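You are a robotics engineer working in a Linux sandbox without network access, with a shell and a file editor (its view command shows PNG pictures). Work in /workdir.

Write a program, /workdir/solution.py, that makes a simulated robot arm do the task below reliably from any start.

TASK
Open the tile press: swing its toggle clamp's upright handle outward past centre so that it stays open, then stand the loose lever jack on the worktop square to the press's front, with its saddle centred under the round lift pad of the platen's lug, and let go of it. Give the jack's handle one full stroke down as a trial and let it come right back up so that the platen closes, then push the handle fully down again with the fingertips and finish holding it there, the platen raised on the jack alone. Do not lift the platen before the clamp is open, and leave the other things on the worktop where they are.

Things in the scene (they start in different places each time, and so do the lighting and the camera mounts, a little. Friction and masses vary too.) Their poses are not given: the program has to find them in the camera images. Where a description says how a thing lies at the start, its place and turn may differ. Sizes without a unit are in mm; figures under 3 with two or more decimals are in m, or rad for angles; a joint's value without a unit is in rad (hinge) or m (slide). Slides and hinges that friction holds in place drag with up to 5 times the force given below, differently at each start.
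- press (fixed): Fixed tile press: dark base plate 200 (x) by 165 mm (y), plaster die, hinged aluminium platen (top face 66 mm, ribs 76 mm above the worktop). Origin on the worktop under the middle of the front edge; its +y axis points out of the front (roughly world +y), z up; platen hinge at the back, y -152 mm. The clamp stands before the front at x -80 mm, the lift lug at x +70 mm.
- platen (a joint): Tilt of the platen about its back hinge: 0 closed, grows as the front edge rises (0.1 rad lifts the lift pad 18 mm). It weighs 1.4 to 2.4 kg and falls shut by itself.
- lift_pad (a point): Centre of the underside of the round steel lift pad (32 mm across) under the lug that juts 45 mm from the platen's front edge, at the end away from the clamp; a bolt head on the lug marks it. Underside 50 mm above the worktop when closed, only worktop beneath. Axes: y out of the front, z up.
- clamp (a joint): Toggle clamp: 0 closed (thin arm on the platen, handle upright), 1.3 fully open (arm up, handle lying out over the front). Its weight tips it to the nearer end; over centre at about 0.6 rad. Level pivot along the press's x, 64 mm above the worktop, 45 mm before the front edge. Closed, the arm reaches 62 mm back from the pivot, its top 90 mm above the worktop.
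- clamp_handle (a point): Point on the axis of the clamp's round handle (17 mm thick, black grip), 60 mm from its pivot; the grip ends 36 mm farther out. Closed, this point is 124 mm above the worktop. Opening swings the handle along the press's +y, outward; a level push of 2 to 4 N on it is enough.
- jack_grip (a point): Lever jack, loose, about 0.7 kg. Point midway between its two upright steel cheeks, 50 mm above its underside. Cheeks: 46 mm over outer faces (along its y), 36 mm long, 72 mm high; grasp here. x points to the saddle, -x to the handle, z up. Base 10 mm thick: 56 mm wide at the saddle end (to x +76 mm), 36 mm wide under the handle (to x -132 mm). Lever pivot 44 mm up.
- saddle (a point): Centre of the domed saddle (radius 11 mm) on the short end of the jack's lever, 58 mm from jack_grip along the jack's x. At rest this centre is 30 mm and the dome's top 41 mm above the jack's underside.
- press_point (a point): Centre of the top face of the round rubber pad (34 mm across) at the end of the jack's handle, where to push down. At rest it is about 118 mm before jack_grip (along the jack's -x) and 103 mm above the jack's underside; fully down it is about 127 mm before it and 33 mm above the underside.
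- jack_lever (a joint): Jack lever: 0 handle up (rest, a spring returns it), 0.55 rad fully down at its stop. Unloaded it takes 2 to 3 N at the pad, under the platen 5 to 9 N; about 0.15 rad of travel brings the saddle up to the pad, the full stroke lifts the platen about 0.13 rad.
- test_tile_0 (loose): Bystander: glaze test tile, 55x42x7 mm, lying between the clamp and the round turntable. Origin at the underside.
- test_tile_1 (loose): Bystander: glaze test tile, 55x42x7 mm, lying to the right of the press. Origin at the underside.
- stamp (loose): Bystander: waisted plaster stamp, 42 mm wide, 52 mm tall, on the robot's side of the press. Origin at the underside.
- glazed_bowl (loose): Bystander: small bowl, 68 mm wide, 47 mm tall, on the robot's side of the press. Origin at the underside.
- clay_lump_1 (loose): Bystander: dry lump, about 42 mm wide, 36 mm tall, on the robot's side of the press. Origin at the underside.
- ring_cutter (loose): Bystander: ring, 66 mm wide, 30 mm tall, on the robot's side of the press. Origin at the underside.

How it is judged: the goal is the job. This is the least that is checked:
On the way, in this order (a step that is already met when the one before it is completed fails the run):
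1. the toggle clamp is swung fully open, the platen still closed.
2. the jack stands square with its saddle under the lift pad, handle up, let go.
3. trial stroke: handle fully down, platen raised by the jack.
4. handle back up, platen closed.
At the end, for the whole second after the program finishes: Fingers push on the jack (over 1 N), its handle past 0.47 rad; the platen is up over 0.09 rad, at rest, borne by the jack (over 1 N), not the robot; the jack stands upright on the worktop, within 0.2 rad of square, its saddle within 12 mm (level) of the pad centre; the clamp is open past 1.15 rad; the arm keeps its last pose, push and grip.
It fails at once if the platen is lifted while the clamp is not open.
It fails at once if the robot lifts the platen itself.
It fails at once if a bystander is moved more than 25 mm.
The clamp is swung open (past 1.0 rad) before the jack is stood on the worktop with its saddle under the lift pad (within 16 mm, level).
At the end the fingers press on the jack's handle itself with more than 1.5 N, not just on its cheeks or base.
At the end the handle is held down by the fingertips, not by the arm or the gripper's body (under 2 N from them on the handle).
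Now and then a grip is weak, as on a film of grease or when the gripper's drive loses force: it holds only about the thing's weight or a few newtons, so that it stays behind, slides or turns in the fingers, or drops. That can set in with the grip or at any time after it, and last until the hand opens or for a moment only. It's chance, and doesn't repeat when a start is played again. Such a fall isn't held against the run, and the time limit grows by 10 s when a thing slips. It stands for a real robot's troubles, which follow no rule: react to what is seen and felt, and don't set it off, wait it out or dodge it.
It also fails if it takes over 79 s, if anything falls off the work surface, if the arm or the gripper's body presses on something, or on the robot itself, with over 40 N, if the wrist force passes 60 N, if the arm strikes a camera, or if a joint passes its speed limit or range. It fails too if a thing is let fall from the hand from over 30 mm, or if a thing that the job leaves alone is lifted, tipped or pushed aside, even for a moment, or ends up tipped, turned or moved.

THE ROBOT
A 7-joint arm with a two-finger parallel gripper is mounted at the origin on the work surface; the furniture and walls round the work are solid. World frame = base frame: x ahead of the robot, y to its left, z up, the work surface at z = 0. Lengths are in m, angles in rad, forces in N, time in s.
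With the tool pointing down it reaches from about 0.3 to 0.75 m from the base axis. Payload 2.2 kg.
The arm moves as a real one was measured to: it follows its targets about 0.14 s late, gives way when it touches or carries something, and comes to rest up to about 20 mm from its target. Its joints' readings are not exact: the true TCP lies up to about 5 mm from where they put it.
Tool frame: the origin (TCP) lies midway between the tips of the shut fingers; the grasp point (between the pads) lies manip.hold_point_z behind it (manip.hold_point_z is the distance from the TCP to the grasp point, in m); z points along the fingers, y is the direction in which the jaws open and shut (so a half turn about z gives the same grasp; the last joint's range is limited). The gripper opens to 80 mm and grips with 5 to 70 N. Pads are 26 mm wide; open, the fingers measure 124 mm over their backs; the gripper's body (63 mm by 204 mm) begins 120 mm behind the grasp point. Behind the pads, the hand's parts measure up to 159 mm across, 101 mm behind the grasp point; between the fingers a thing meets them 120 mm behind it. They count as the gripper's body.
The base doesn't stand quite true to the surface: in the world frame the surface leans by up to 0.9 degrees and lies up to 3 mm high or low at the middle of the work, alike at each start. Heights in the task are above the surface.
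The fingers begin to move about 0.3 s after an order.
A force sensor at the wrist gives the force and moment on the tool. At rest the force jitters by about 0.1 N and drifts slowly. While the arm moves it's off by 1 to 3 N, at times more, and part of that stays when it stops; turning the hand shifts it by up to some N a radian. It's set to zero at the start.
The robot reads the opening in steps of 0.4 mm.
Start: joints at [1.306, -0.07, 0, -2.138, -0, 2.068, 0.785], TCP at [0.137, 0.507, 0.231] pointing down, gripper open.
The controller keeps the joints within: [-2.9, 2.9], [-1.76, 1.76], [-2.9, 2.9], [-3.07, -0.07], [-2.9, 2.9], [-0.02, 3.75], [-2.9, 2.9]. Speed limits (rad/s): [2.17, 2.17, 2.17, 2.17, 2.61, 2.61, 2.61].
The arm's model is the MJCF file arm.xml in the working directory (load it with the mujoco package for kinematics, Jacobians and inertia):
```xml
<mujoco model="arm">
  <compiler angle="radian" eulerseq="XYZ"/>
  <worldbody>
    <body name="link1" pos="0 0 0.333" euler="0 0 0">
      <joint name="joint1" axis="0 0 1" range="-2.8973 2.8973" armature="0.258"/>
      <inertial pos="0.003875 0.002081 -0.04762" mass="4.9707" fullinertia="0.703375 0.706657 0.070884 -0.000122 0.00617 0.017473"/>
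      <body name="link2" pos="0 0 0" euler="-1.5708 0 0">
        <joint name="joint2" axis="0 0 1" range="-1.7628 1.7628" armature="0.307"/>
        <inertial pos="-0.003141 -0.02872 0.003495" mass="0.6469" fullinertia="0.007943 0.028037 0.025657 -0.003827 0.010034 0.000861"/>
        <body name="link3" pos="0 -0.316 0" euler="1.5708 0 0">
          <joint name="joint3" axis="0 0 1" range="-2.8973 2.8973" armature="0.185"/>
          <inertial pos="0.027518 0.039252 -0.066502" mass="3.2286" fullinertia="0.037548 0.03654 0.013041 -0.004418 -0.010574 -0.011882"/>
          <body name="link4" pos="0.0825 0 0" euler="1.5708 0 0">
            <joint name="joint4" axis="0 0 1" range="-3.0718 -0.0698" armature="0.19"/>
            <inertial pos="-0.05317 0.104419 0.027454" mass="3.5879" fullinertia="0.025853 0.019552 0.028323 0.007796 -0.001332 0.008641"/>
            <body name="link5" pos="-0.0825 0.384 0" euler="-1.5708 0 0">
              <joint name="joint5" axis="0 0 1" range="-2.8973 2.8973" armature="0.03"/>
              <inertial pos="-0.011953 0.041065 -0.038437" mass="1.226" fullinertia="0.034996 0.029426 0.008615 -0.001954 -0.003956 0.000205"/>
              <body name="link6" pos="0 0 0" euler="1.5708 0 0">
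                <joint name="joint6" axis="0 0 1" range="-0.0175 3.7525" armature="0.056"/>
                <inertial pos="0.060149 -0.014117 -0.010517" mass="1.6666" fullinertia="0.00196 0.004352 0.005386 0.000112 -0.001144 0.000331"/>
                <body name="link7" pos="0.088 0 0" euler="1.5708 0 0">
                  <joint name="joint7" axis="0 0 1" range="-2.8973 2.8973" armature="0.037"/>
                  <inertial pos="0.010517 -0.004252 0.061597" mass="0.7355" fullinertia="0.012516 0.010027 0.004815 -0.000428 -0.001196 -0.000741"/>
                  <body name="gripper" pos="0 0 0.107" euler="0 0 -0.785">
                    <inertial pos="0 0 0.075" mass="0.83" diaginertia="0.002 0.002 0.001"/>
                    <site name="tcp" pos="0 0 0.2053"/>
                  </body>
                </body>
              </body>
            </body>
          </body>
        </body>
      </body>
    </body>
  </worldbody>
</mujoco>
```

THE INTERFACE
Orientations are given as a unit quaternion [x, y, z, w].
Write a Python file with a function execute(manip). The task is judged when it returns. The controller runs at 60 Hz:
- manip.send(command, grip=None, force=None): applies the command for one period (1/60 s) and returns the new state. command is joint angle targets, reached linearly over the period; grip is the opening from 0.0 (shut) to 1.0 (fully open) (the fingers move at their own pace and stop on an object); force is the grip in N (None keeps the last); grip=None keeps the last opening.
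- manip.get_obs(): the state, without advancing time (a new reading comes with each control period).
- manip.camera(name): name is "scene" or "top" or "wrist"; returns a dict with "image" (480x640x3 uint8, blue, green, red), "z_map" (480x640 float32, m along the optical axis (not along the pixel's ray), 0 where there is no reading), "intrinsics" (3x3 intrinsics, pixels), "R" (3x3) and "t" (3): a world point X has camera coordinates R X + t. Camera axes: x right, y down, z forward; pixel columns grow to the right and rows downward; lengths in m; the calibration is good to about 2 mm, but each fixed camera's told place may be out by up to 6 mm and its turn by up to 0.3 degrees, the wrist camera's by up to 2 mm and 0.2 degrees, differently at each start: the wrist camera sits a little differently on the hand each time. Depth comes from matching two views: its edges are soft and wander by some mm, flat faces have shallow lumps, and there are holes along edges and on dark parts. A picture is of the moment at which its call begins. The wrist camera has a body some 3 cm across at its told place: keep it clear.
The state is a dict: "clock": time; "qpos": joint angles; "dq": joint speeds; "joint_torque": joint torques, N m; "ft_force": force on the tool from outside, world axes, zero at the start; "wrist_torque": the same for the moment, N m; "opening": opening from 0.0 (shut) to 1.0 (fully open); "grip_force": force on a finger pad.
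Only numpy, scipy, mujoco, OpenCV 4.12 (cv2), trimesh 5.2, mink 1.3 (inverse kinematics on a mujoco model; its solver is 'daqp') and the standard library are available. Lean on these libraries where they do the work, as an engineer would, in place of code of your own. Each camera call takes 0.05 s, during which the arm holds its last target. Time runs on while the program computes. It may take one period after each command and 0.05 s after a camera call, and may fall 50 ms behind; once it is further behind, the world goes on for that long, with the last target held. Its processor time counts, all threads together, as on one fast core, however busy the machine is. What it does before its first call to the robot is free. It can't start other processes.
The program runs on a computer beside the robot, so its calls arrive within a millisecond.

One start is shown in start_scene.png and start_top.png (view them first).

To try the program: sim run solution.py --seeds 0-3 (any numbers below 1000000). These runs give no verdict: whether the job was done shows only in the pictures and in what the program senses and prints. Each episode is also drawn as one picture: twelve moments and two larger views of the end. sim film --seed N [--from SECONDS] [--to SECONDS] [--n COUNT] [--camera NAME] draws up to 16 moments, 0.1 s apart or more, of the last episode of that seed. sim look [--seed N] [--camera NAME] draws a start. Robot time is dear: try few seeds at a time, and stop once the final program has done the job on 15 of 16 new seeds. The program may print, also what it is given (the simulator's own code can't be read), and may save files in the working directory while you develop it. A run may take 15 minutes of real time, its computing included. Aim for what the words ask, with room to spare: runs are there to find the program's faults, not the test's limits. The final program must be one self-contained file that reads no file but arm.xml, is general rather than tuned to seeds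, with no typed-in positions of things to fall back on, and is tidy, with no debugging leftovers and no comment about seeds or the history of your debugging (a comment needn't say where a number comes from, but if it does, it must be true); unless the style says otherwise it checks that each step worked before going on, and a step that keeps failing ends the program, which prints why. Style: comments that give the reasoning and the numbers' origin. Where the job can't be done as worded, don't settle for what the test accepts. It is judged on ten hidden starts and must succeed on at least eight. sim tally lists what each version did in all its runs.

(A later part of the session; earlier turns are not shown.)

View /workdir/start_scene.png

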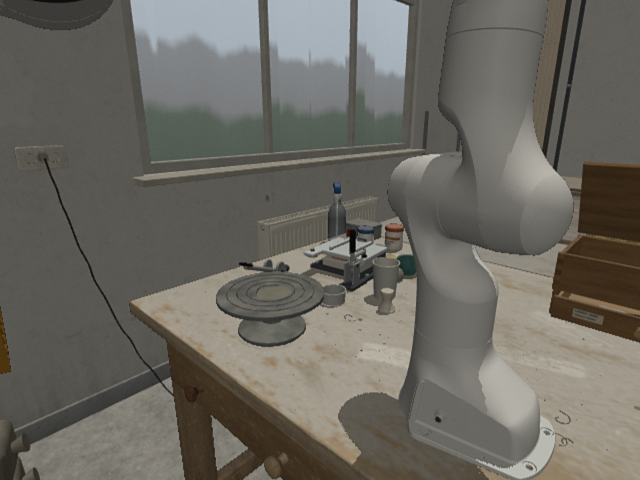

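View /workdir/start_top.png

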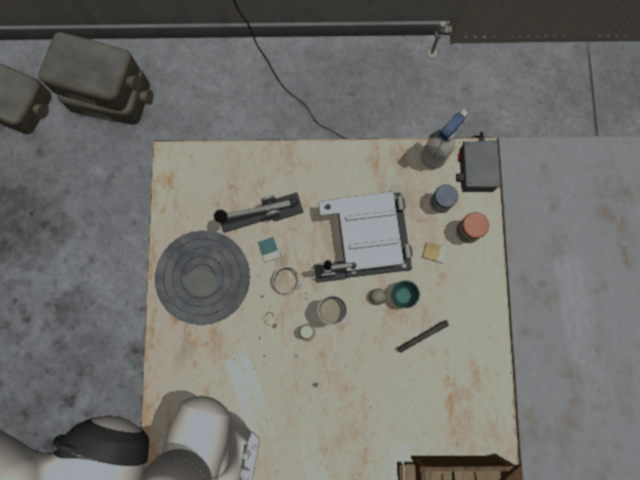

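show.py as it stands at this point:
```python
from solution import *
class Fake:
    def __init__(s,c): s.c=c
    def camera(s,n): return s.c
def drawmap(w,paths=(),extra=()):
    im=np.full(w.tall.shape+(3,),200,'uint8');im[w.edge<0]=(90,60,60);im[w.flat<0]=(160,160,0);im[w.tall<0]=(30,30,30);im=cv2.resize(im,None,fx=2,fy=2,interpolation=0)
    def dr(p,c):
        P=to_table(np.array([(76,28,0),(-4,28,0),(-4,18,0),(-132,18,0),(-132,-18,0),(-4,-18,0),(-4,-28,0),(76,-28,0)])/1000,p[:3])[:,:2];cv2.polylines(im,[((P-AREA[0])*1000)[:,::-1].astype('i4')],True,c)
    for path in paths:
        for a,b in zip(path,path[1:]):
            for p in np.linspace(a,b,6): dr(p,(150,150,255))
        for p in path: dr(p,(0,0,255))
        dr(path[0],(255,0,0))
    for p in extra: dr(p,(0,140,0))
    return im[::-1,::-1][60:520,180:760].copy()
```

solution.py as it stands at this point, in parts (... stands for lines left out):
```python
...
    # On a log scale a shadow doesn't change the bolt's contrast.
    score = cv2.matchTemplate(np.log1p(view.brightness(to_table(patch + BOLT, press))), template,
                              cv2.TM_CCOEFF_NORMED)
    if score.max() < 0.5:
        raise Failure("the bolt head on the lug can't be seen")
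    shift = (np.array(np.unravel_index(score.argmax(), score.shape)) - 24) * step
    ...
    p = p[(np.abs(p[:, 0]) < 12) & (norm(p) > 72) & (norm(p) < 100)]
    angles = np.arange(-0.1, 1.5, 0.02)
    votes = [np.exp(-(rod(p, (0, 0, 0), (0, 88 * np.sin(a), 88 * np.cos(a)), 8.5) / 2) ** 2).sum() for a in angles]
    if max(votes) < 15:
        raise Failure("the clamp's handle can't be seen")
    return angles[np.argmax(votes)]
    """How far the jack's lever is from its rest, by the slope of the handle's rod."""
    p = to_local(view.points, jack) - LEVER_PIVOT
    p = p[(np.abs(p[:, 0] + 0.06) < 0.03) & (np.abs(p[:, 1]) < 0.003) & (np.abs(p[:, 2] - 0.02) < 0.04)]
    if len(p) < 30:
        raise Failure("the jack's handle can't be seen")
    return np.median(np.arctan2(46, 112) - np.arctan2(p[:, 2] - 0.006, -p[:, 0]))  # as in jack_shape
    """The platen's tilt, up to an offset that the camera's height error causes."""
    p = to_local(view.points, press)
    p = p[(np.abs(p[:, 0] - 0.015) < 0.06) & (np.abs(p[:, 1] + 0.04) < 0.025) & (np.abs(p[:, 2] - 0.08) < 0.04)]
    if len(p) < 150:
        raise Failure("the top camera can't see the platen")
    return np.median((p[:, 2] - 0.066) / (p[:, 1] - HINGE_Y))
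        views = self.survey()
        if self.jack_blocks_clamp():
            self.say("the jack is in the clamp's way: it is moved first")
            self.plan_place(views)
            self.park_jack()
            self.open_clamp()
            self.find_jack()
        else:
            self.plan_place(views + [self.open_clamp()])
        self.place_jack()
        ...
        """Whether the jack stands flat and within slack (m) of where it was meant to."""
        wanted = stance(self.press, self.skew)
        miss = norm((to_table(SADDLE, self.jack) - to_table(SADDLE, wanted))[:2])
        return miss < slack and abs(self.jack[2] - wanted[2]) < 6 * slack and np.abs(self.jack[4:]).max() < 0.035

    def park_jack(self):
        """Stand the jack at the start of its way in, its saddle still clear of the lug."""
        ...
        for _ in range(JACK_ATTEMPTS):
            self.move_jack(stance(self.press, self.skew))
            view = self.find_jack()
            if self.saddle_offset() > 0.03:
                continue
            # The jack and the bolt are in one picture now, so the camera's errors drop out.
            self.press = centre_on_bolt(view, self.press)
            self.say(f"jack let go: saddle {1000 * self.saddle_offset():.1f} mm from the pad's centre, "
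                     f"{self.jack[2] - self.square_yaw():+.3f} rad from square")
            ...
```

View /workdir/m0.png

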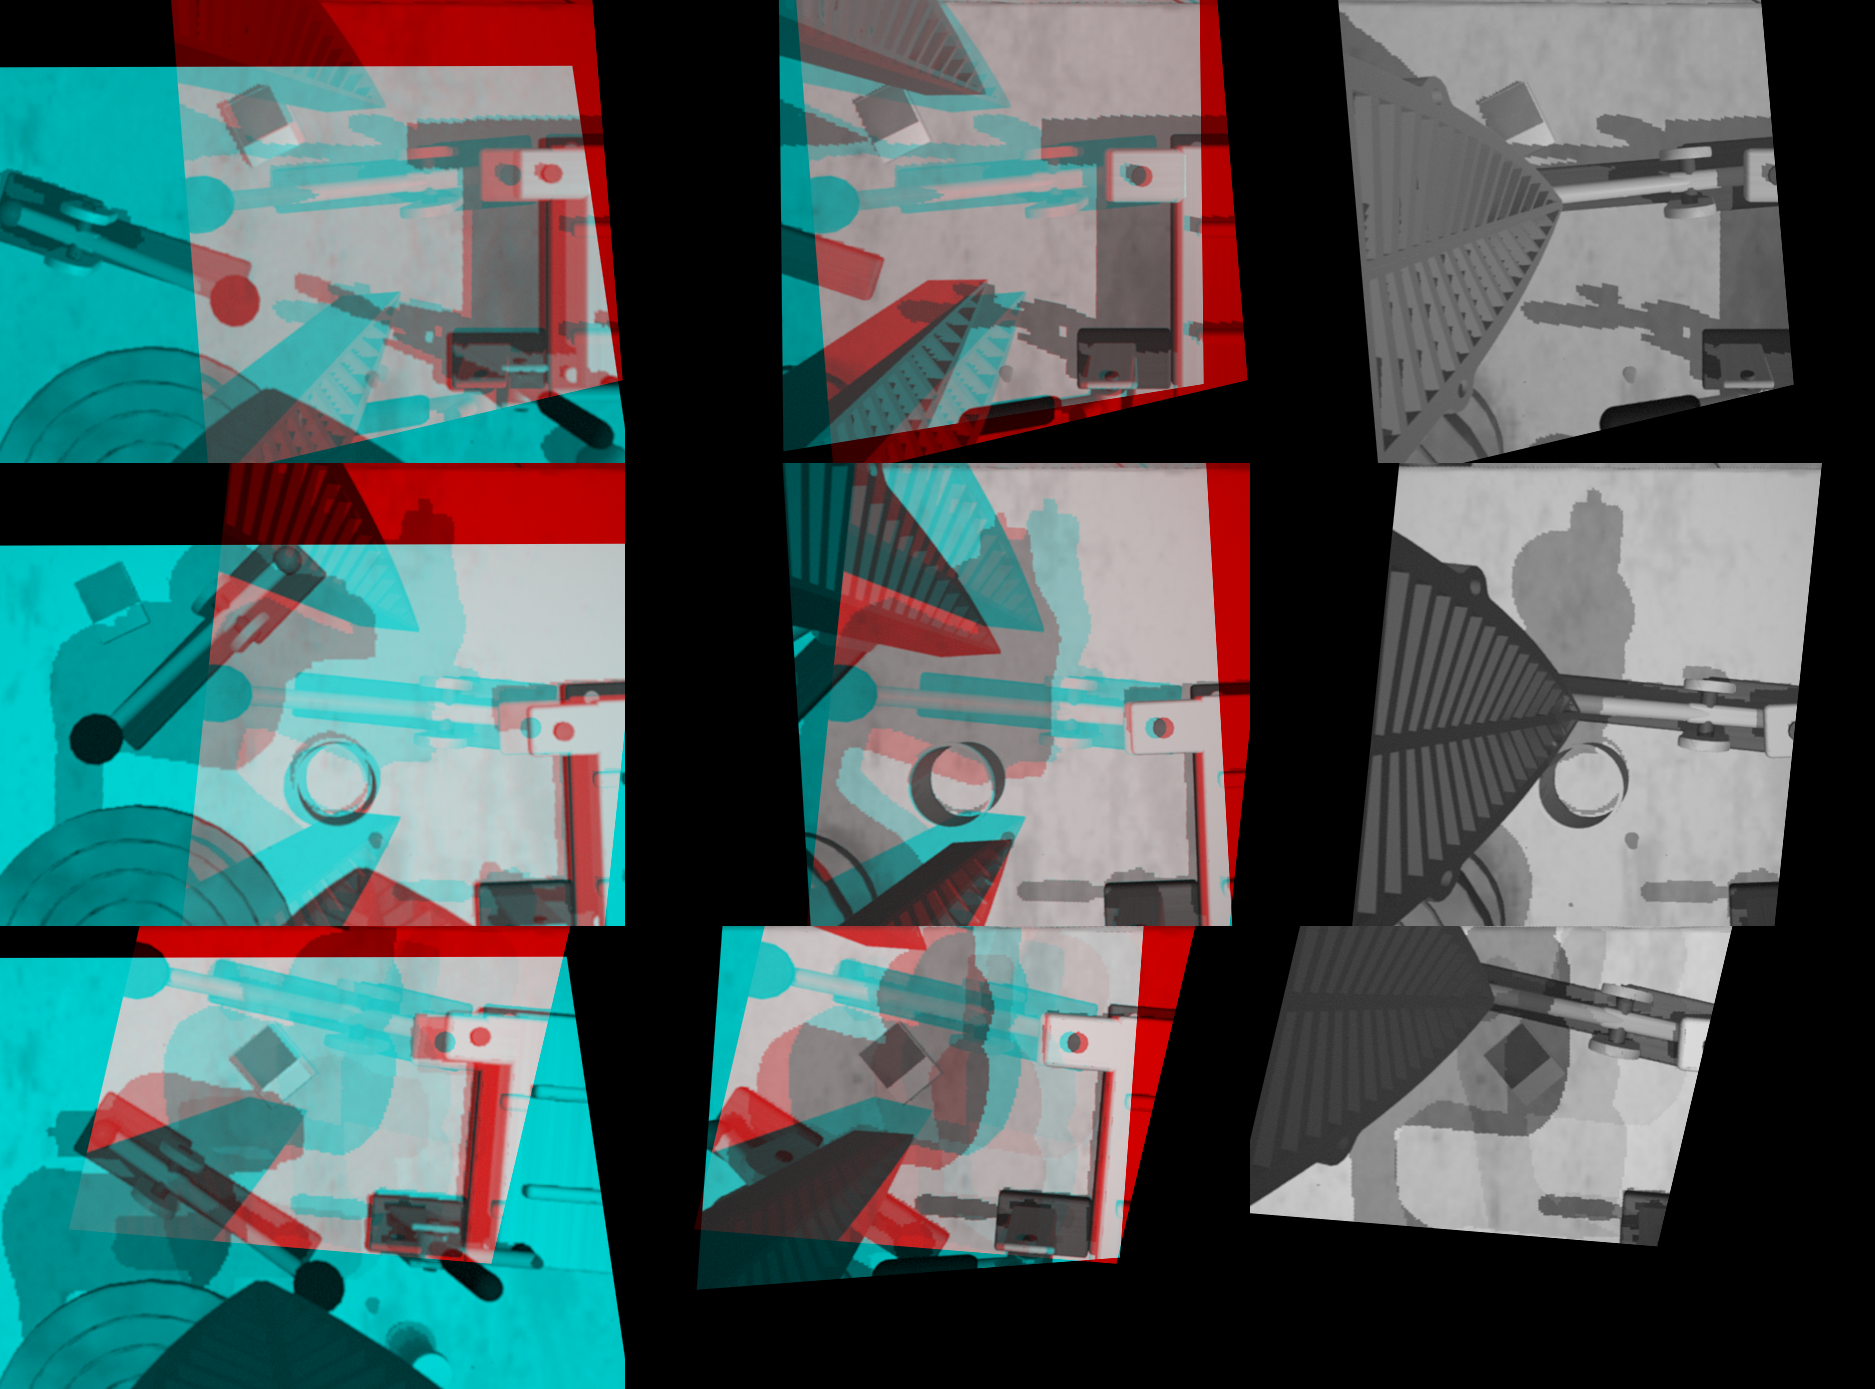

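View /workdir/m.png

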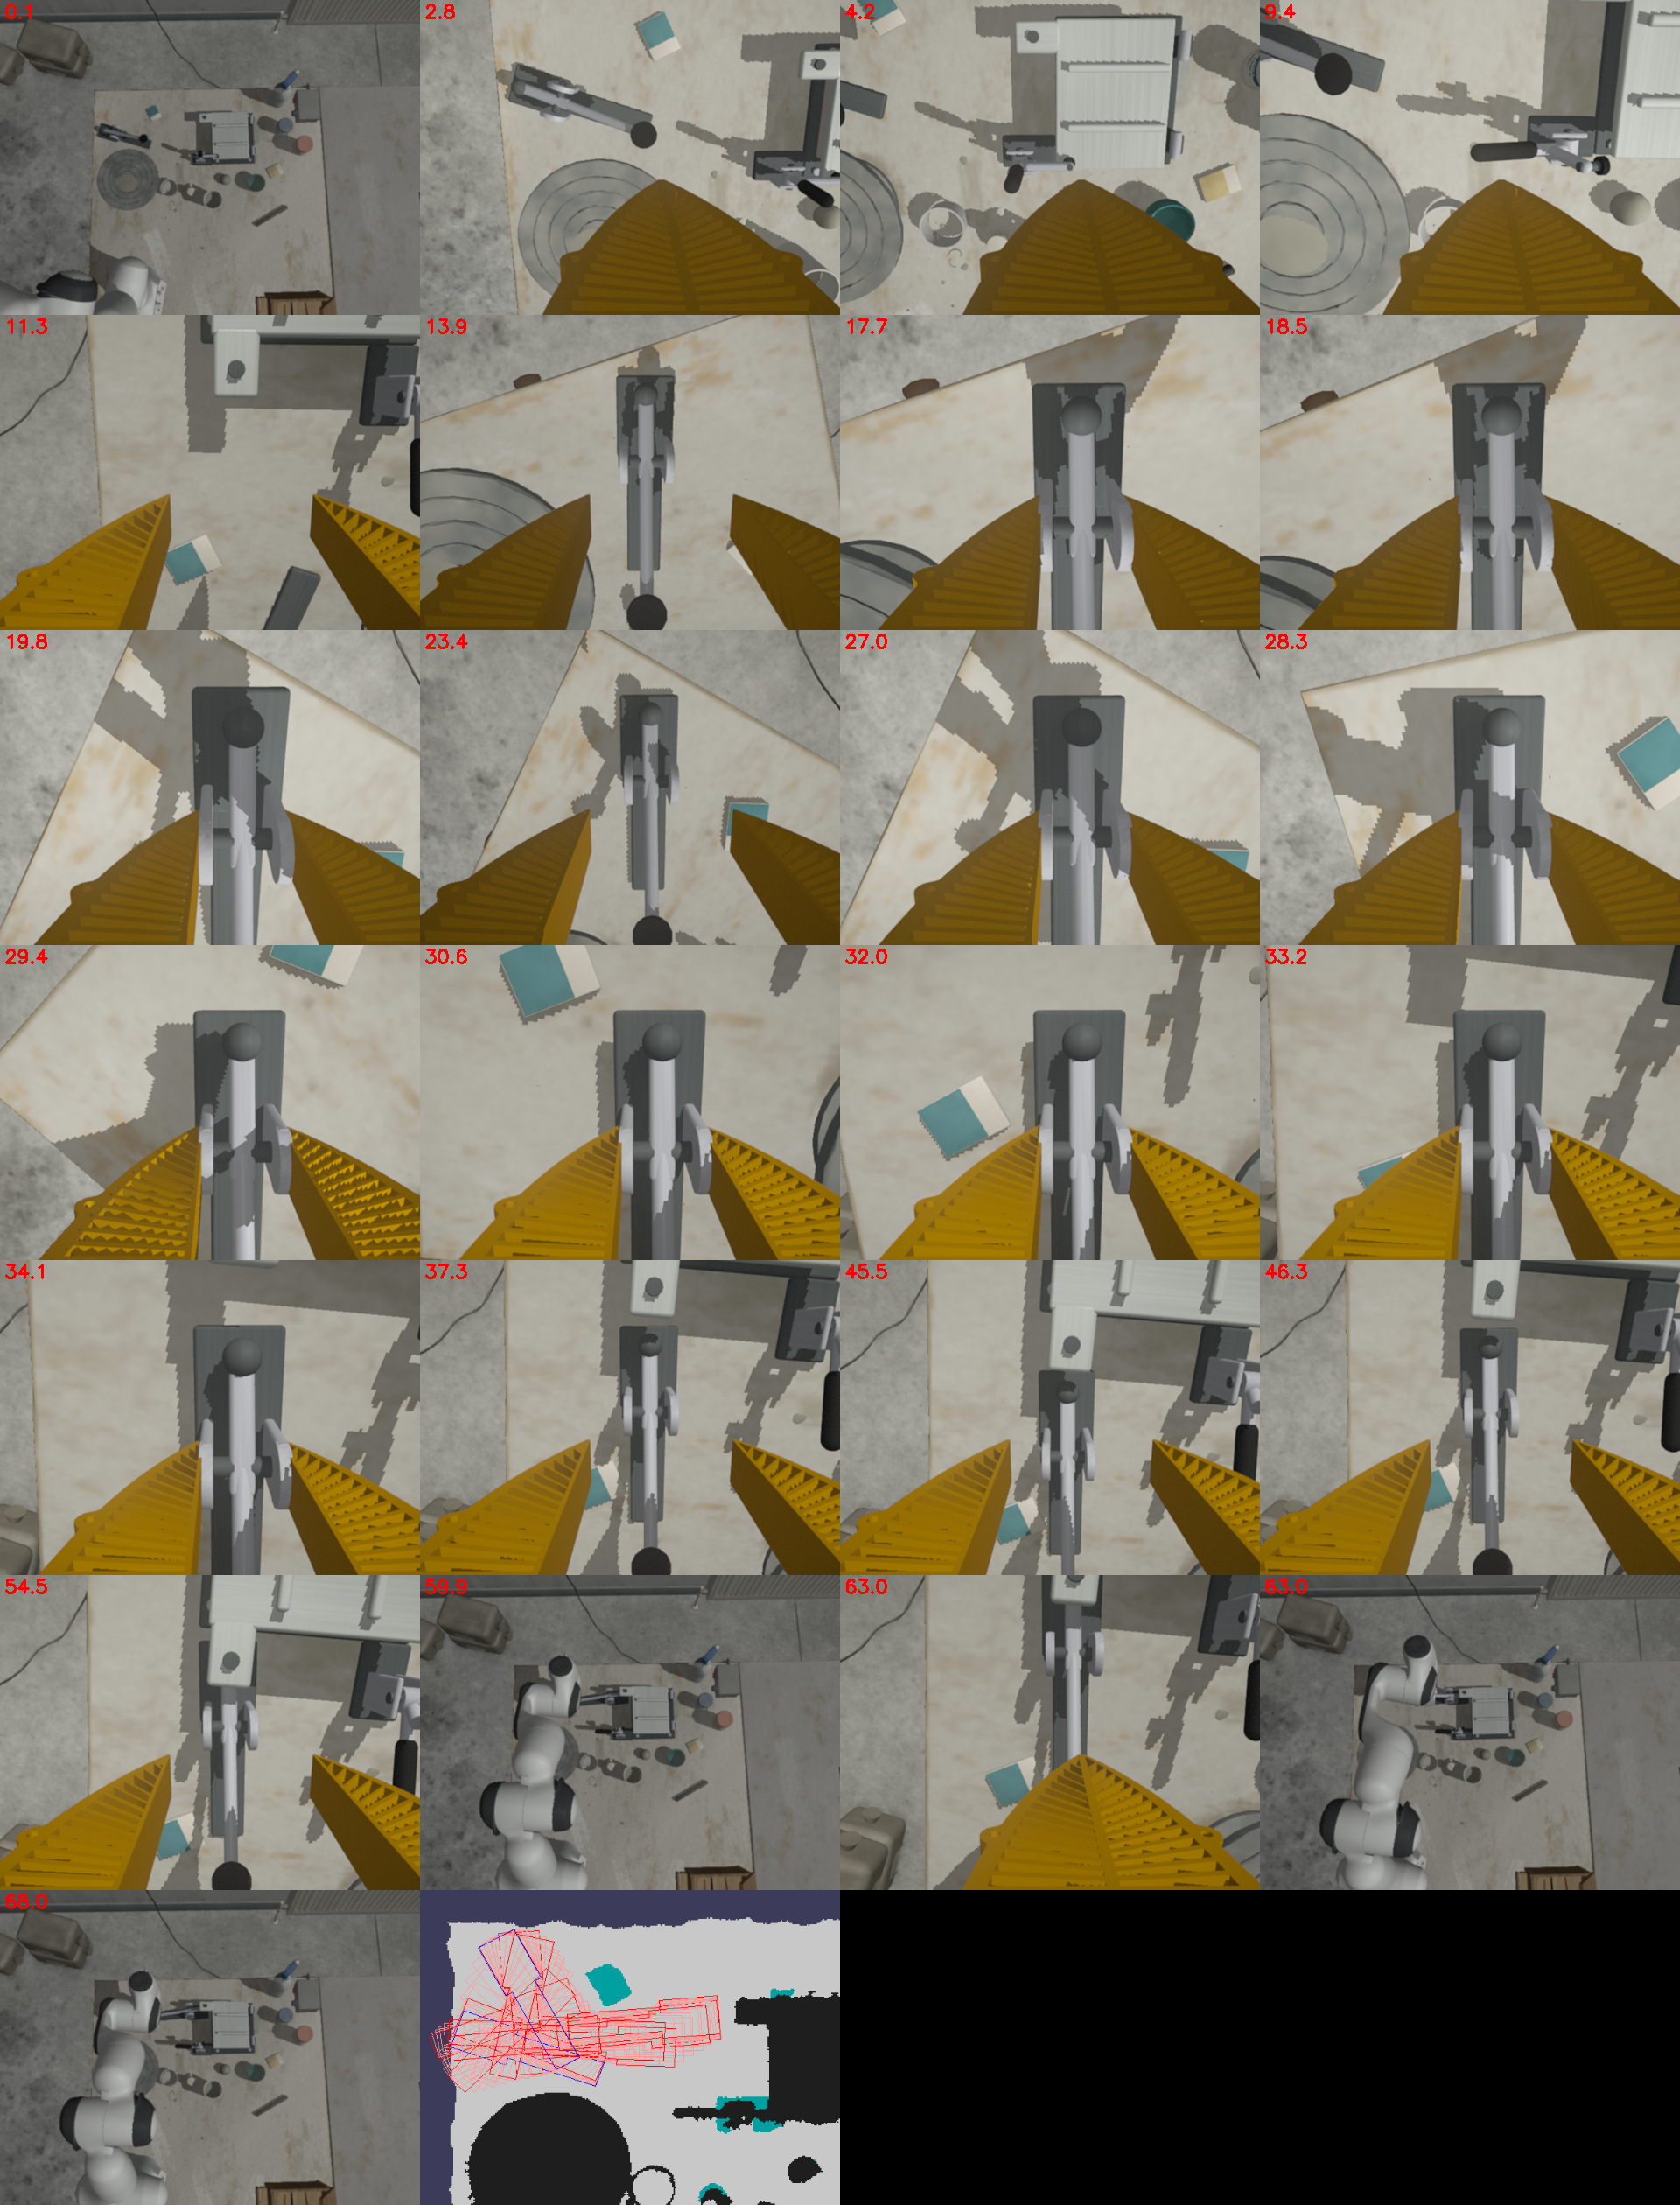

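```bash
cd /workdir; python - <<'E'
exec(open('ed.py').read())
rep('''        return miss < slack and abs(self.jack[2] - wanted[2]) < 6 * slack and np.abs(self.jack[4:]).max() < 0.035
''','''        return miss < slack and abs(self.jack[2] - wanted[2]) < 0.025 and np.abs(self.jack[4:]).max() < 0.035
''')
rep('''            if self.saddle_offset() > 0.03:
                continue
''','''            if self.saddle_offset() > 0.03:
                self.say(f"the saddle is still {1000 * self.saddle_offset():.0f} mm from the pad")
                continue
''')
save()
E
cat > t11.py <<'E'
import pickle,glob,re
src=open('solution.py').read().replace("    if score.max() < 0.5:","    B.append(score.max())\n    if score.max() < 0.5:").replace("    if max(votes) < 15:","    V.append(max(votes))\n    if max(votes) < 15:").replace("    if len(p) < 30:","    Hn.append(len(p))\n    if len(p) < 30:").replace("    if len(p) < 150:","    Pn.append(len(p))\n    if len(p) < 150:")
B,V,Hn,Pn=[],[],[],[];exec(src)
from show import Fake
pf = Finder("press", press_shape, 0.21, np.radians(np.arange(-30, 31, 3)))
for f in sorted(glob.glob('d/r_*'))[2:]:
    D=pickle.load(open(f,'rb'));T=np.array([l[0]['clock'] for l in D['log']]);S=D['shots'];p0=pf.find(search_map(View(Fake(S[0][2]),'top')));p=fit(View(Fake(S[2][2]),'wrist').points,press_shape,p0);sh=[]
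    for t,nm,c in S:
        o,ref,hand,names=D['log'][max(0,np.searchsorted(T,t)-1)]
        if nm=='top': platen_tilt(View(Fake(c),nm),p0)
        elif 'open_clamp' in names: clamp_angle(View(Fake(c),nm),p)
        elif names[:3]==['settle','look','plan_place'] or ('find_jack' in names and norm(hand[:2]-stance(p,0)[:2])<.02): sh.append(((centre_on_bolt(View(Fake(c),nm),p)-p)[:2]*1000).round(1))
    print(f,sh)
print(np.round(np.sort(B),2),np.round(np.sort(V)),np.sort(Pn)[:5])
E
python t11.py; cat solution.py; awk 'length>120' solution.py | wc -l
```

```text
d/r_1799217416.40.pkl [array([0.7, 1.4]), array([1.1, 0.9])]
d/r_1799217421.24.pkl [array([-1.5, -3.5]), array([-1.5, -4. ])]
d/r_1799217424.05.pkl [array([ 1.9, -1.1]), array([ 2.4, -1.2])]
d/r_1799217469.07.pkl [array([-1.7,  2.4]), array([-1.7,  1.9])]
d/r_1799218280.99.pkl [array([-1.6,  0.9])]
d/r_1799218322.72.pkl [array([-2.7,  1.1]), array([-2.1,  0.7])]
d/r_1799218325.55.pkl [array([-2.9, -2.2]), array([-2.9, -2.2])]
d/r_1799218331.22.pkl [array([-1.4,  1.2]), array([-1. ,  0.1])]
d/r_1799218502.13.pkl [array([-0.7,  3.6]), array([-0.2,  3.5])]
d/r_1799218506.01.pkl [array([-1.1,  1.9]), array([-1.1,  1.9]), array([-1.1,  1.9])]
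d/r_1799218806.47.pkl [array([-1. , -0.6]), array([-1. , -0.6]), array([-1. , -0.6])]
d/r_1799218811.49.pkl [array([-0. ,  1.5]), array([0.5, 1. ]), array([0.5, 1. ])]
[0.91 0.91 0.91 0.91 0.92 0.93 0.93 0.93 0.93 0.93 0.95 0.95 0.95 0.96
 0.96 0.96 0.97 0.97 0.97 0.97 0.97 0.97 0.97 0.97 0.97 0.97] [516. 616. 714. 736. 751. 757. 761. 774. 788. 788. 815. 822.] [928 928 931 931 933]
"""Open the tile press's clamp, stand the jack under the lift pad and work its handle.

The top camera finds the press and the jack roughly, and the wrist camera measures them
from close by. The jack is carried just above the worktop, along a path planned round
the other things, so that if it slips it lands upright and can be picked up again.

Positions are table coordinates: world x and y, and the height above the worktop's plane.
A thing's pose is (x, y, yaw), followed by (height, pitch, roll) if it may be off the
worktop. The hand's pose is (x, y, height, yaw, pitch) of the TCP, fingers down; its yaw
is the direction of the side that carries the wrist camera.
"""
from collections import deque
from itertools import product

import cv2
import mink
import mujoco
import numpy as np
from scipy import ndimage, sparse
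from scipy.optimize import least_squares
from scipy.sparse.csgraph import dijkstra
from scipy.spatial.transform import Rotation

DT = 1 / 60

# Points of the press, in its own frame. The bolt's 25 mm from the front edge was measured
# in wrist pictures; the rest is from the task's description.
BOLT = np.array([0.070, 0.025, 0.070])
CLAMP_PIVOT = np.array([-0.080, 0.045, 0.064])
CLAMP_OPEN = 1.3
HINGE_Y = -0.152
PLATEN_UP = 0.065  # half its full lift: the top camera tells its tilt only to about 0.02 rad

# Points of the jack, in its own frame (origin on the worktop under jack_grip).
GRIP = np.array([0.0, 0.0, 0.050])
SADDLE = np.array([0.058, 0.0, 0.030])
TAIL = np.array([-0.132, 0.0, 0.0])
NOSE = np.array([0.076, 0.0, 0.0])
LEVER_PIVOT = np.array([0.0, 0.0, 0.044])
LEVER_STOP = 0.55
PUSH_POINT = np.array([-0.114, 0.0, 0.102])  # a little inside the pad's centre: it stays over the base
ROD_POINT = np.array([-0.075, 0.0, 0.075])   # on the axis of the handle's rod, measured in wrist pictures

OVER_CLAMP = 0.20      # the fingertips clear the upright clamp handle (160 mm)
TRAVEL_HEIGHT = 0.16   # they clear the open clamp's arm (about 135 mm) and the jack (110 mm)
CARRY_HEIGHT = 0.022   # the jack clears a tile (7 mm) and stays upright if it falls
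SLIDE_HEIGHT = 0.003   # the saddle (41 mm) passes under the pad (50 mm) with 6 mm to spare
APPROACH = 0.065       # the carry ends this far back from the final pose, the base 25 mm off the lug
JAW_SPAN = 0.080
GRIP_FORCE = 65        # the jack's weight acts off the grip, so the pads must hold a moment too
ATTEMPTS = 5
JACK_ATTEMPTS = 8      # several grips in a row may be weak


class Failure(Exception):
    """A step could not be done; the message says why."""


# --------------------------------------------------------------------------- geometry

def wrap(angle):
    return (angle + np.pi) % (2 * np.pi) - np.pi


def turn(axes, angles):
    return Rotation.from_euler(axes, angles).as_matrix()


def frame(pose):
    x, y, yaw, height, pitch, roll = np.r_[pose, np.zeros(6 - len(pose))]
    return np.array([x, y, height]), turn("ZYX", [yaw, pitch, roll])


def to_table(points, pose):
    origin, axes = frame(pose)
    return np.asarray(points) @ axes.T + origin


def to_local(points, pose):
    origin, axes = frame(pose)
    return (points - origin) @ axes


def levelled(points, plane):
    """World points in table coordinates, for the worktop z = plane . (x, y, 1)."""
    height = (points[..., 2] - points[..., :2] @ plane[:2] - plane[2])[..., None]
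    return np.concatenate([points[..., :2] + height * plane[:2], height], -1)


def unlevelled(points, plane):
    xy = points[..., :2] - points[..., 2:] * plane[:2]
    return np.concatenate([xy, points[..., 2:] + (xy @ plane[:2] + plane[2])[..., None]], -1)


# Shapes are signed distances in mm, from points in mm. Sizes that the task's description
# doesn't give were measured in wrist depth pictures.

def norm(v):
    return np.sqrt(np.einsum("...i,...i", v, v))


def box(p, low, high):
    d = np.maximum(np.subtract(low, p), p - high)
    return norm(np.maximum(d, 0)) + np.minimum(d.max(-1), 0)


def rod(p, a, b, radius):
    p, axis = p - a, np.subtract(b, a)
    return norm(p - np.clip(p @ axis / (axis @ axis), 0, 1)[..., None] * axis) - radius


def disc(p, a, b, radius):
    p, axis = p - a, np.subtract(b, a)
    length = norm(axis)
    along = p @ axis / length
    across = norm(p - along[..., None] * axis / length)
    return box(np.stack([along, across], -1), (0, -radius), (length, radius))


def jack_shape(points):
    """Distance (m) from points in the jack's frame to the jack, handle up.

    The base goes on downward, or a fit could lay the shape's underside on the real top face.
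    """
    p = 1000 * points
    p[..., 1] = np.abs(p[..., 1])
    return np.min([
        box(p, (-132, -18, -40), (0, 18, 10)), box(p, (-4, -28, -40), (76, 28, 10)),    # base
        box(p, (-18, 17, 0), (18, 23, 54)), disc(p, (0, 17, 54), (0, 23, 54), 18),      # cheeks
        rod(p, (0, 0, 44), (0, 17, 44), 6),                                             # pin
        rod(p, (0, 0, 44), (-112, 0, 90), 6), rod(p, (0, 0, 44), (52, 0, 28), 6),       # lever
        norm(p - (58, 0, 30)) - 11,                                                     # saddle
        disc(p, (-118, 0, 103), (-121.5, 0, 93.6), 17)], 0) / 1000                      # pad


def press_shape(points):
    """Distance (m) from points in the press's frame to the press, clamp closed."""
    p = 1000 * points
    pair = np.concatenate([np.abs(p[..., :1]), p[..., 1:]], -1)
    return np.min([
        box(p, (-100, -165, 0), (100, 0, 12)), box(p, (-90, -140, 0), (90, 0, 66)),     # plate, platen
        box(p, (52, 0, 50), (88, 45, 66)), disc(p, (70, 25, 60), (70, 25, 70), 7),      # lug, bolt
        box(pair, (30, -135, 60), (40, -13, 76)), box(pair, (45, -162, 0), (75, -142, 66)),  # ribs, hinges
        box(p, (-104, 0, 0), (-55, 78, 12)), box(p, (-97, 30, 0), (-62, 60, 70)),       # clamp's foot
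        box(p, (-85, -20, 78), (-75, 45, 90)), rod(p, (-80, 45, 70), (-80, 45, 152), 8.5)], 0) / 1000


# ------------------------------------------------------------------------- perception

AREA = np.array([[0.2, -0.6], [0.85, 0.4]])  # the ground ahead of the arm that is mapped
SEARCH_CELL = 0.004
MAP_CELL = 0.002
CEILING = 0.14  # higher points are ignored: they may be the fingers


class View:
    """One picture as points in table coordinates, levelled on the worktop seen in it."""

    def __init__(self, manip, camera):
        self.shot = shot = manip.camera(camera)
        noise = 0.002 if camera == "wrist" else 0.005  # about twice the scatter on the worktop
        depth, K = shot["z_map"], shot["intrinsics"]
        v, u = np.nonzero(depth)
        z = depth[v, u]
        rays = np.stack([(u - K[0, 2]) / K[0, 0], (v - K[1, 2]) / K[1, 1], np.ones(len(z))], -1)
        world = (rays * z[:, None] - shot["t"]) @ shot["R"]

        near = world[::13]
        near = near[(np.abs(near[:, 2]) < 0.03) & ((near[:, :2] > AREA[0]) & (near[:, :2] < AREA[1])).all(1)]
        if len(near) < 300:
            raise Failure(f"the {camera} camera doesn't see the worktop")
        A, inliers = np.c_[near[:, :2], np.ones(len(near))], slice(None)
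        for band in (6, 4, 3, 2, 1.5, 1, 1):
            self.plane = np.linalg.lstsq(A[inliers], near[inliers, 2], rcond=None)[0]
            inliers = np.abs(near[:, 2] - A @ self.plane) < band * noise

        # Soft depth edges hang points in the air between a thing and what is behind it;
        # they show as steep steps between neighbouring pixels.
        square = np.ones((3, 3), np.uint8)
        step = cv2.dilate(depth, square) - cv2.erode(np.where(depth > 0, depth, np.float32(9)), square)
        self.all_points = levelled(world, self.plane)
        self.points = self.all_points[step[v, u] < 9 * z / K[0, 0] + noise]

    def brightness(self, points):
        pixels = (unlevelled(points, self.plane) @ self.shot["R"].T + self.shot["t"]) @ self.shot["intrinsics"].T
        grey = cv2.cvtColor(self.shot["image"], cv2.COLOR_BGR2GRAY).astype(np.float32)
        return cv2.remap(grey, (pixels[..., :2] / pixels[..., 2:]).astype(np.float32), None, cv2.INTER_LINEAR)


def height_map(points, cell):
    """The highest point in each cell of AREA; -inf where nothing was seen."""
    heights = np.full(np.round((AREA[1] - AREA[0]) / cell).astype(int), -np.inf)
    cells = np.floor((points[:, :2] - AREA[0]) / cell).astype(int)
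    inside = ((cells >= 0) & (cells < heights.shape)).all(1)
    np.maximum.at(heights, tuple(cells[inside].T), points[inside, 2])
    return heights


def cell_centres(grid, cell):
    return np.dstack([AREA[0] + (np.dstack(np.indices(grid.shape)) + 0.5) * cell, np.zeros(grid.shape)])


def without_specks(mask, least_cells):
    labels = ndimage.label(mask, np.ones((3, 3)))[0]
    return mask & (np.bincount(labels.ravel())[labels] >= least_cells)


def morph(mask, operation, cells):
    kernel = cv2.getStructuringElement(cv2.MORPH_ELLIPSE, (cells, cells))
    return cv2.morphologyEx(mask.astype(np.uint8), operation, kernel) > 0


class Finder:
    """Finds a shape anywhere on the worktop by matching turned copies of its height map."""

    def __init__(self, name, shape, radius, yaws):
        self.name, self.half = name, int(radius / SEARCH_CELL)
        across, up = np.arange(-self.half, self.half + 1) * SEARCH_CELL, np.arange(0, CEILING, SEARCH_CELL)
        solid = shape(np.stack(np.meshgrid(across, across, up, indexing="ij"), -1)) < 0.001
        heights = (solid * up).max(-1).astype(np.float32)
        # The mask takes in a rim of bare worktop, so that bigger things don't match.
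        mask = ndimage.binary_dilation(heights > 0, iterations=4).astype(np.float32)
        heights = cv2.GaussianBlur(heights, (0, 0), 1.2)
        self.templates = []
        for yaw in yaws:
            warp = cv2.getRotationMatrix2D((self.half, self.half), np.degrees(yaw), 1)
            self.templates.append((yaw, *(cv2.warpAffine(a, warp, a.shape) for a in (heights, mask))))

    def find(self, heights):
        heights = cv2.GaussianBlur(np.pad(heights, self.half).astype(np.float32), (0, 0), 1.0)
        best, pose = 0.0, None
        for yaw, template, mask in self.templates:
            # 1 - (squared error) / (squared template): 1 is a perfect match, 0 is bare worktop.
            score = (2 * cv2.matchTemplate(heights, template * mask, cv2.TM_CCORR)
                     - cv2.matchTemplate(heights ** 2, mask, cv2.TM_CCORR)) / (template ** 2 * mask).sum()
            cell = np.unravel_index(score.argmax(), score.shape)
            if score[cell] > best:
                best, pose = score[cell], np.r_[AREA[0] + (np.array(cell) + 0.5) * SEARCH_CELL, yaw]
        if best < 0.4:
            raise Failure(f"the {self.name} can't be found standing on the worktop")
        return pose


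def search_map(view):
    """A height map with small holes filled: thin, dark things like the jack are full of them."""
    heights = height_map(view.all_points[view.all_points[:, 2] < CEILING], SEARCH_CELL)
    for _ in range(2):
        heights = np.where(np.isfinite(heights), heights, ndimage.maximum_filter(heights, 3))
    return np.maximum(heights, 0)


def slender_things(view, press):
    """A search map without the press and other broad things, whose edges can pass for the jack."""
    heights = search_map(view)
    broad = morph(morph(heights > 0.04, cv2.MORPH_CLOSE, 3), cv2.MORPH_OPEN, 19)
    p = 1000 * to_local(cell_centres(heights, SEARCH_CELL), press)[..., :2]
    from_press = np.min([box(p, (-110, -180), (110, 0)), box(p, (52, 0), (88, 45)), box(p, (-104, 0), (-55, 78))], 0)
    return np.where(morph(broad, cv2.MORPH_DILATE, 5) | (from_press < 12), 0, heights)


def fit(points, shape, pose):
    """Refine a pose so that the points near the shape lie on it; None if they don't."""
    # Above a tile (7 mm) but below the top of the jack's base (10 mm).
    points = points[(points[:, 2] > 0.0085) & (points[:, 2] < CEILING) & (norm(points[:, :2] - pose[:2]) < 0.2)]
    points = points[::max(1, len(points) // 6000)]

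    def refine(pose, free, reach, softness):
        near = points[shape(to_local(points, pose)) < reach]
        if len(near) < 100:
            return pose
        near, fixed = near[::max(1, len(near) // 800)], pose[free:]
        result = least_squares(lambda x: shape(to_local(near, np.r_[x, fixed])), pose[:free], loss="cauchy",
                               f_scale=softness, x_scale=[1, 1, 10, 1, 10, 10][:free], ftol=1e-3, max_nfev=15)
        return np.r_[result.x, fixed]

    # First only x, y and yaw: a far-off start could otherwise be made up for by tilting.
    pose = refine(pose, 3, 0.025, 0.005)
    # A long shape can settle at a wrong place along its length, so that is searched.
    shifts = np.arange(-0.08, 0.081, 0.005)[:, None] * (1, 0, 0)
    hits = np.exp(-(shape(to_local(points[::4], pose) - shifts[:, None]) / 0.002) ** 2).sum(1)
    pose[:2] = to_table(shifts[hits.argmax()], pose[:3])[:2]
    pose = refine(refine(pose, len(pose), 0.012, 0.003), len(pose), 0.006, 0.0015)
    # In a wrong fit part of the thing lies beside the shape instead of on it.
    distances = np.abs(shape(to_local(points, pose)))
    return pose if np.sum(distances < 0.003) > max(200, 0.85 * np.sum(distances < 0.016)) else None


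def centre_on_bolt(view, press):
    """Shift the press's pose to put its bolt head where the picture has it (a dark disc)."""
    step = 0.0005
    grid = np.arange(-48, 49) * step
    patch = np.stack(np.meshgrid(grid, grid, [0.0], indexing="ij"), -1)[:, :, 0]
    template = (norm(patch[24:-24, 24:-24]) > 0.007).astype(np.float32)
    # On a log scale a shadow doesn't change the bolt's contrast.
    score = cv2.matchTemplate(np.log1p(view.brightness(to_table(patch + BOLT, press))), template,
                              cv2.TM_CCOEFF_NORMED)
    if score.max() < 0.5:
        raise Failure("the bolt head on the lug can't be seen")
    shift = (np.array(np.unravel_index(score.argmax(), score.shape)) - 24) * step
< truncated lines 314-729 >
...he shut fingers' back along the handle's arc; return a view of the open clamp.

        At 80 mm from the pivot they are beyond the clamp's arm (67 mm), which swings up too.
        """
        arm, press = self.arm, self.press
        standoff = 0.011  # the handle's radius and half a fingertip
        arc = [np.r_[to_table(CLAMP_PIVOT + turn("x", -angle) @ (0, -standoff, 0.080), press), press[2], 0]
               for angle in np.linspace(-0.28, CLAMP_OPEN, 17)]
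        for _ in range(ATTEMPTS):
            arm.opening = 0.0
            arm.move(np.r_[arc[0][:2], OVER_CLAMP, arc[0][3:]], 0.25)
            if arm.state["opening"] > 0.05:
                arm.fingers(0.0)
            if arm.move(arc[0], 0.12, stop=arm.pushes(8)):
                arm.move(arc, 0.08, stop=arm.pushes(12))
            arm.rise(OVER_CLAMP)
            view = arm.look()
            angle = clamp_angle(view, press)
            self.say(f"clamp at {angle:.2f} rad")
            if angle > CLAMP_OPEN - 0.12:
                self.height = TRAVEL_HEIGHT
                return view
        raise Failure("the clamp doesn't stay open")

    # The jack

    def plan_place(self, views):
        """Measure the lift pad, the jack and what lies about, and choose how the jack will stand."""
        arm = self.arm
        # The pad is measured from low down and with the hand turned as it will be when it puts
        # the jack in, so that the camera's and the joints' errors are much the same both times.
        arm.opening = 1.0
        arm.move(np.r_[to_table((BOLT[0], 0.11, self.height), self.press), self.square_yaw() + self.flip, 0], 0.15)
        place_view = arm.look()
        self.press = centre_on_bolt(place_view, self.press)
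        jack_view = self.find_jack()
        self.worktop = Worktop(self.top, views + [jack_view, place_view], self.jack)
        self.skew, self.way_in = choose_stance(self.worktop, self.press)
        if self.skew:
            self.say(f"something lies at the jack's place: it will stand {self.skew:+.2f} rad from square")

    def unwrapped(self, yaw):
        """A jack yaw within the range that the wrist covers with this run's flip."""
        middle = self.square_yaw() + np.pi / 2 - self.flip
        return middle + wrap(yaw - middle)

    def find_jack(self):
        """Measure the jack from straight above its grip, with the hand turned to grasp it."""
        arm = self.arm
        for _ in range(ATTEMPTS):
            arm.move(np.r_[self.jack[:2], self.height, self.unwrapped(self.jack[2]) + self.flip, 0], 0.3)
            view = arm.look()
            # After a slip it may have turned or bounced aside, so other starts are tried too.
            starts = (np.r_[to_table((0, aside, 0), self.jack[:3])[:2], self.jack[2] + turned, 0, 0, 0]
                      for turned, aside in product((0, 0.4, -0.4), (0, 0.03, -0.03)))
            fits = (fit(view.points, jack_shape, start) for start in starts)
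            jack = next((pose for pose in fits if pose is not None), None)
            if jack is None:
                continue
            jack[2] = self.unwrapped(jack[2])
            self.jack = jack
            if norm((jack[:3] - np.r_[arm.pose[:2], arm.pose[3] - self.flip]) * TURN_LENGTH) < 0.025:
                return view
        raise Failure("the wrist camera doesn't find the jack standing where it should be")

    def saddle_offset(self):
        """Level distance from the saddle to the lift pad's centre."""
        return norm((to_table(SADDLE, self.jack) - to_table(BOLT, self.press))[:2])

    def jack_in_place(self, slack):
        """Whether the jack stands flat and within slack (m) of where it was meant to."""
        wanted = stance(self.press, self.skew)
        miss = norm((to_table(SADDLE, self.jack) - to_table(SADDLE, wanted))[:2])
        return miss < slack and abs(self.jack[2] - wanted[2]) < 0.025 and np.abs(self.jack[4:]).max() < 0.035

    def park_jack(self):
        """Stand the jack at the start of its way in, its saddle still clear of the lug."""
        entry = drawn_back(stance(self.press, self.skew), *self.way_in)
        for _ in range(JACK_ATTEMPTS):
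            self.move_jack(entry)
            self.find_jack()
            if norm((self.jack[:3] - entry) * TURN_LENGTH) < 0.015:
                return
        raise Failure("the jack can't be moved out of the clamp's way")

    def place_jack(self):
        for _ in range(JACK_ATTEMPTS):
            self.move_jack(stance(self.press, self.skew))
            view = self.find_jack()
            if self.saddle_offset() > 0.03:
                self.say(f"the saddle is still {1000 * self.saddle_offset():.0f} mm from the pad")
                continue
            # The jack and the bolt are in one picture now, so the camera's errors drop out.
            self.press = centre_on_bolt(view, self.press)
            self.say(f"jack let go: saddle {1000 * self.saddle_offset():.1f} mm from the pad's centre, "
                     f"{self.jack[2] - self.square_yaw():+.3f} rad from square")
            if self.jack_in_place(0.004):
                return
        raise Failure("the jack doesn't come to stand under the lift pad")

    def move_jack(self, goal):
        """One try at bringing the jack to a pose on its way in. Ends with the hand open above it."""
        arm = self.arm
        opening = self.worktop.widest_opening(self.jack)
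        if opening is None:
            self.drag_clear()
            return
        final = stance(self.press, self.skew)
        entry = drawn_back(final, *self.way_in)
        # A jack that is by the lug already mustn't be raised: its saddle would lift the platen.
        by_lug = self.saddle_offset() < 0.05
        if not by_lug:
            yaw_limits = np.array([-1.9, 3.2]) - self.flip  # these hand yaws keep the last joint in range
            path = self.worktop.route(self.jack[:3], drawn_back(final, APPROACH, self.way_in[1]), yaw_limits)
        if self.grasp(GRIP, 0.046, opening):
            if by_lug:
                self.slide(self.jack[:3], goal)
            elif self.carry(path) and arm.move(self.hand_for(entry, CARRY_HEIGHT), 0.08, stop=self.load_changes()):
                self.slide(entry, goal)
            self.set_down()
            opening = self.worktop.widest_opening(self.jack) or 0.7
        self.let_go(opening)

    def drag_clear(self):
        """Drag the jack out of a tight place by its handle's rod, which is thinner and higher up."""
        self.say("no room for the fingers beside the cheeks: the jack is dragged clear")
        shift = self.worktop.way_out(self.jack)
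        opening = 0.030 / JAW_SPAN
        if self.grasp(ROD_POINT + (0, 0, 0.006), 0.012, opening):
            self.arm.move(self.arm.pose + np.r_[shift, 0, 0], 0.05, stop=self.arm.pushes(15))
            self.jack = self.jack_in_hand()
        self.let_go(opening)

    def let_go(self, opening):
        self.arm.fingers(opening)
        self.arm.rise(self.height)
        if opening < 1:
            self.arm.fingers(1.0)

    def hand_for(self, jack, height):
        """The hand's pose that puts the held jack level at a pose and height."""
        offset, pitch = self.held
        return np.r_[to_table(offset + (0, 0, height), jack[:3]), jack[2] + self.flip, pitch]

    def jack_in_hand(self):
        """Where the held jack is if it hasn't moved in the fingers."""
        hand = self.arm.where()
        yaw = hand[3] - self.flip
        origin = hand[:3] - to_table(self.held[0], (0, 0, yaw))
        return np.r_[origin[:2], yaw, origin[2], 0, 0]

    def grasp(self, point, width, opening):
        """Come down with the given opening and close on a part of the jack of a known width."""
        arm = self.arm
        if abs(arm.state["opening"] - opening) > 0.05:
            arm.fingers(opening)
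        # How the jack is held: the TCP in the jack's frame, and the hand's pitch that levels it.
        self.held = (point - (0, 0, self.manip.hold_point_z), 0.0)
        hand = np.r_[to_table(point, self.jack) - (0, 0, self.manip.hold_point_z), self.jack[2] + self.flip, 0]
        if not arm.move([np.r_[hand[:2], arm.pose[2], hand[3:]], hand], 0.12, stop=arm.pushes(12)):
            self.say("the fingers met something on the way down")
            return False
        arm.settle()
        arm.tare()
        arm.fingers(0.0)
        closed = JAW_SPAN * arm.state["opening"]
        if not width - 0.008 < closed < width + 0.004:  # the pads give by some mm
            self.say(f"the fingers closed to {1000 * closed:.0f} mm instead of {1000 * width:.0f}")
            return False
        return True

    def still_aloft(self):
        """Measure how the jack sits in the fingers; False if it has slipped down or turned."""
        view = self.arm.look()
        hand, expected = self.arm.where(), self.jack_in_hand()
        hand[:3] = levelled(unlevelled(hand[:3], self.arm.plane), view.plane)
        # The fingers are left out of the fit; so is the jack's roll, which the pads fix.
        p = np.abs(to_local(view.points, hand[[0, 1, 3]]))
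        jack = fit(view.points[(p[:, 0] > 0.02) | (p[:, 1] < 0.02)], jack_shape, expected[:5])
        if jack is None or abs(jack[4]) > 0.12 or to_table([NOSE, TAIL], jack)[:, 2].min() < 0.012:
            self.say("the jack has slipped")
            return False
        self.held = (to_local(hand[:3], jack), hand[4] - np.cos(self.flip) * jack[4])
        return True

    def carry(self, path):
        """Lift the jack a little and take it along path; False if it slips on the way."""
        arm = self.arm
        arm.move(self.hand_for(path[0], CARRY_HEIGHT), 0.06)
        if not self.still_aloft():
            return False
        for a, b in zip(path, path[1:]):
            # Over a tile go slowly, so that a slip is felt before the tile is dragged, and look
            # often, as a jack that only tips onto its tail hardly changes the wrist force.
            gap = self.worktop.clearance(self.worktop.anything, np.linspace(a, b, 20), BASE_OUTLINE).min()
            pace, legs = (0.07, int(norm((b - a) * TURN_LENGTH) / 0.07) + 1) if gap < 0.002 else (0.12, 1)
            for goal in np.linspace(a, b, legs + 1)[1:]:
                if not self.carry_to(goal, pace):
                    return False
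        return True

    def carry_to(self, goal, pace):
        for _ in range(ATTEMPTS):
            arrived = self.arm.move(self.hand_for(goal, CARRY_HEIGHT), pace, pace / TURN_LENGTH[2],
                                    stop=self.load_changes())
            if not self.still_aloft():
                return False
            if arrived:
                return True
        self.say("the jack keeps meeting something")
        return False

    def load_changes(self):
        """A stop condition: half of the jack's 7 N is no longer carried, or it has met something."""
        arm = self.arm
        start = arm.force()
        return lambda: arm.force()[2] - start[2] > 3.5 or norm(arm.force() - start) > 8

    def slide(self, start, final):
        """Bring the jack to just above the worktop and move it in under the pad."""
        arm = self.arm
        if arm.move(self.hand_for(start, SLIDE_HEIGHT), 0.05, stop=arm.pushes(14)):
            arm.settle()
            if arm.move(self.hand_for(final, SLIDE_HEIGHT), 0.05, 0.3, stop=arm.pushes(12)):
                arm.settle(tolerance=0.0005)

    def set_down(self):
        """Lower the hand until the worktop bears the jack's weight."""
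        arm = self.arm
        drop = max(self.jack_in_hand()[3], 0) + 0.006
        arm.move(arm.pose - (0, 0, drop, 0, 0), 0.025, stop=lambda: arm.force()[2] > 0, ease=0.25)
        self.jack = self.jack_in_hand()

    # The strokes

    def fingertip(self, lever):
        """The hand's pose with the shut fingertips on the rubber pad, at a lever angle."""
        point = LEVER_PIVOT + turn("y", -lever) @ (PUSH_POINT - LEVER_PIVOT)
        return np.r_[to_table(point, self.jack[:3]), self.jack[2] + self.flip, 0]

    def hover(self, gap=0.015):
        return self.fingertip(0) + (0, 0, gap, 0, 0)

    def arc(self, start, end):
        return [self.fingertip(lever) for lever in np.linspace(start, end, 12)]

    def lever_angle(self):
        """The lever's angle by the height of the fingertips on it; 5 mm of error are 0.04 rad."""
        levers = np.linspace(0.8, -0.2, 6)
        return np.interp(self.arm.where()[2], [self.fingertip(lever)[2] for lever in levers], levers)

    def platen_angle(self):
        return platen_tilt(View(self.manip, "top"), self.press_from_top) - self.platen_shut

    def stroke_down(self, name):
        """Push the handle along its arc to its stop and hold it there."""
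        arm = self.arm
        for _ in range(ATTEMPTS):
            arm.opening = 0.0
            arm.move(self.hover(0.04), 0.15)
            if arm.state["opening"] > 0.05:
                arm.fingers(0.0)
            arm.tare()
            # Short of the stop the push is the platen's load; the stop is felt as 4 N more.
            if arm.move([self.hover()] + self.arc(0, LEVER_STOP - 0.11), 0.05, stop=arm.pushes(22)):
                load = arm.force()[2]
                arm.move(self.arc(LEVER_STOP - 0.11, LEVER_STOP + 0.15), 0.02, ease=0.2,
                         stop=lambda: arm.force()[2] > (load + 4 if self.lever_angle() > LEVER_STOP - 0.05 else 22))
            arm.hold(0.4)
            lever, push, platen = self.lever_angle(), arm.force()[2], self.platen_angle()
            self.say(f"{name}: handle at {lever:.2f} rad under {push:.1f} N, platen at {platen:.2f} rad")
            if lever > LEVER_STOP - 0.06 and push > 5 and platen > PLATEN_UP:
                return
            self.stroke_up()
        raise Failure(f"the {name} doesn't raise the platen")

    def stroke_up(self):
        """Let the handle right up; see that it and the platen are back and the jack hasn't crept."""
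        arm = self.arm
        arm.move(self.arc(np.clip(self.lever_angle(), 0, LEVER_STOP), 0) + [self.hover(0.03)], 0.06)
        for _ in range(ATTEMPTS):
            view = arm.look_at(to_table((-0.03, 0, 0), self.jack), self.jack[2] + self.flip, self.height)
            handle, platen = handle_angle(view, self.jack[:3]), self.platen_angle()
            self.say(f"let up: handle at {handle:.2f} rad, platen at {platen:.2f} rad")
            if handle < 0.06 and platen < PLATEN_UP:
                break
        else:
            raise Failure("the handle and the platen don't come back when the handle is let go")
        jack = fit(view.points, jack_shape, self.jack)
        self.jack = self.jack if jack is None else jack
        if jack is None or not self.jack_in_place(0.006):
            self.say("the jack has crept")
            arm.fingers(1.0)
            self.find_jack()
            self.place_jack()


def execute(manip):
    try:
        Job(manip).run()
    except Failure as failure:
        print(f"Stopped: {failure}.")
0
```

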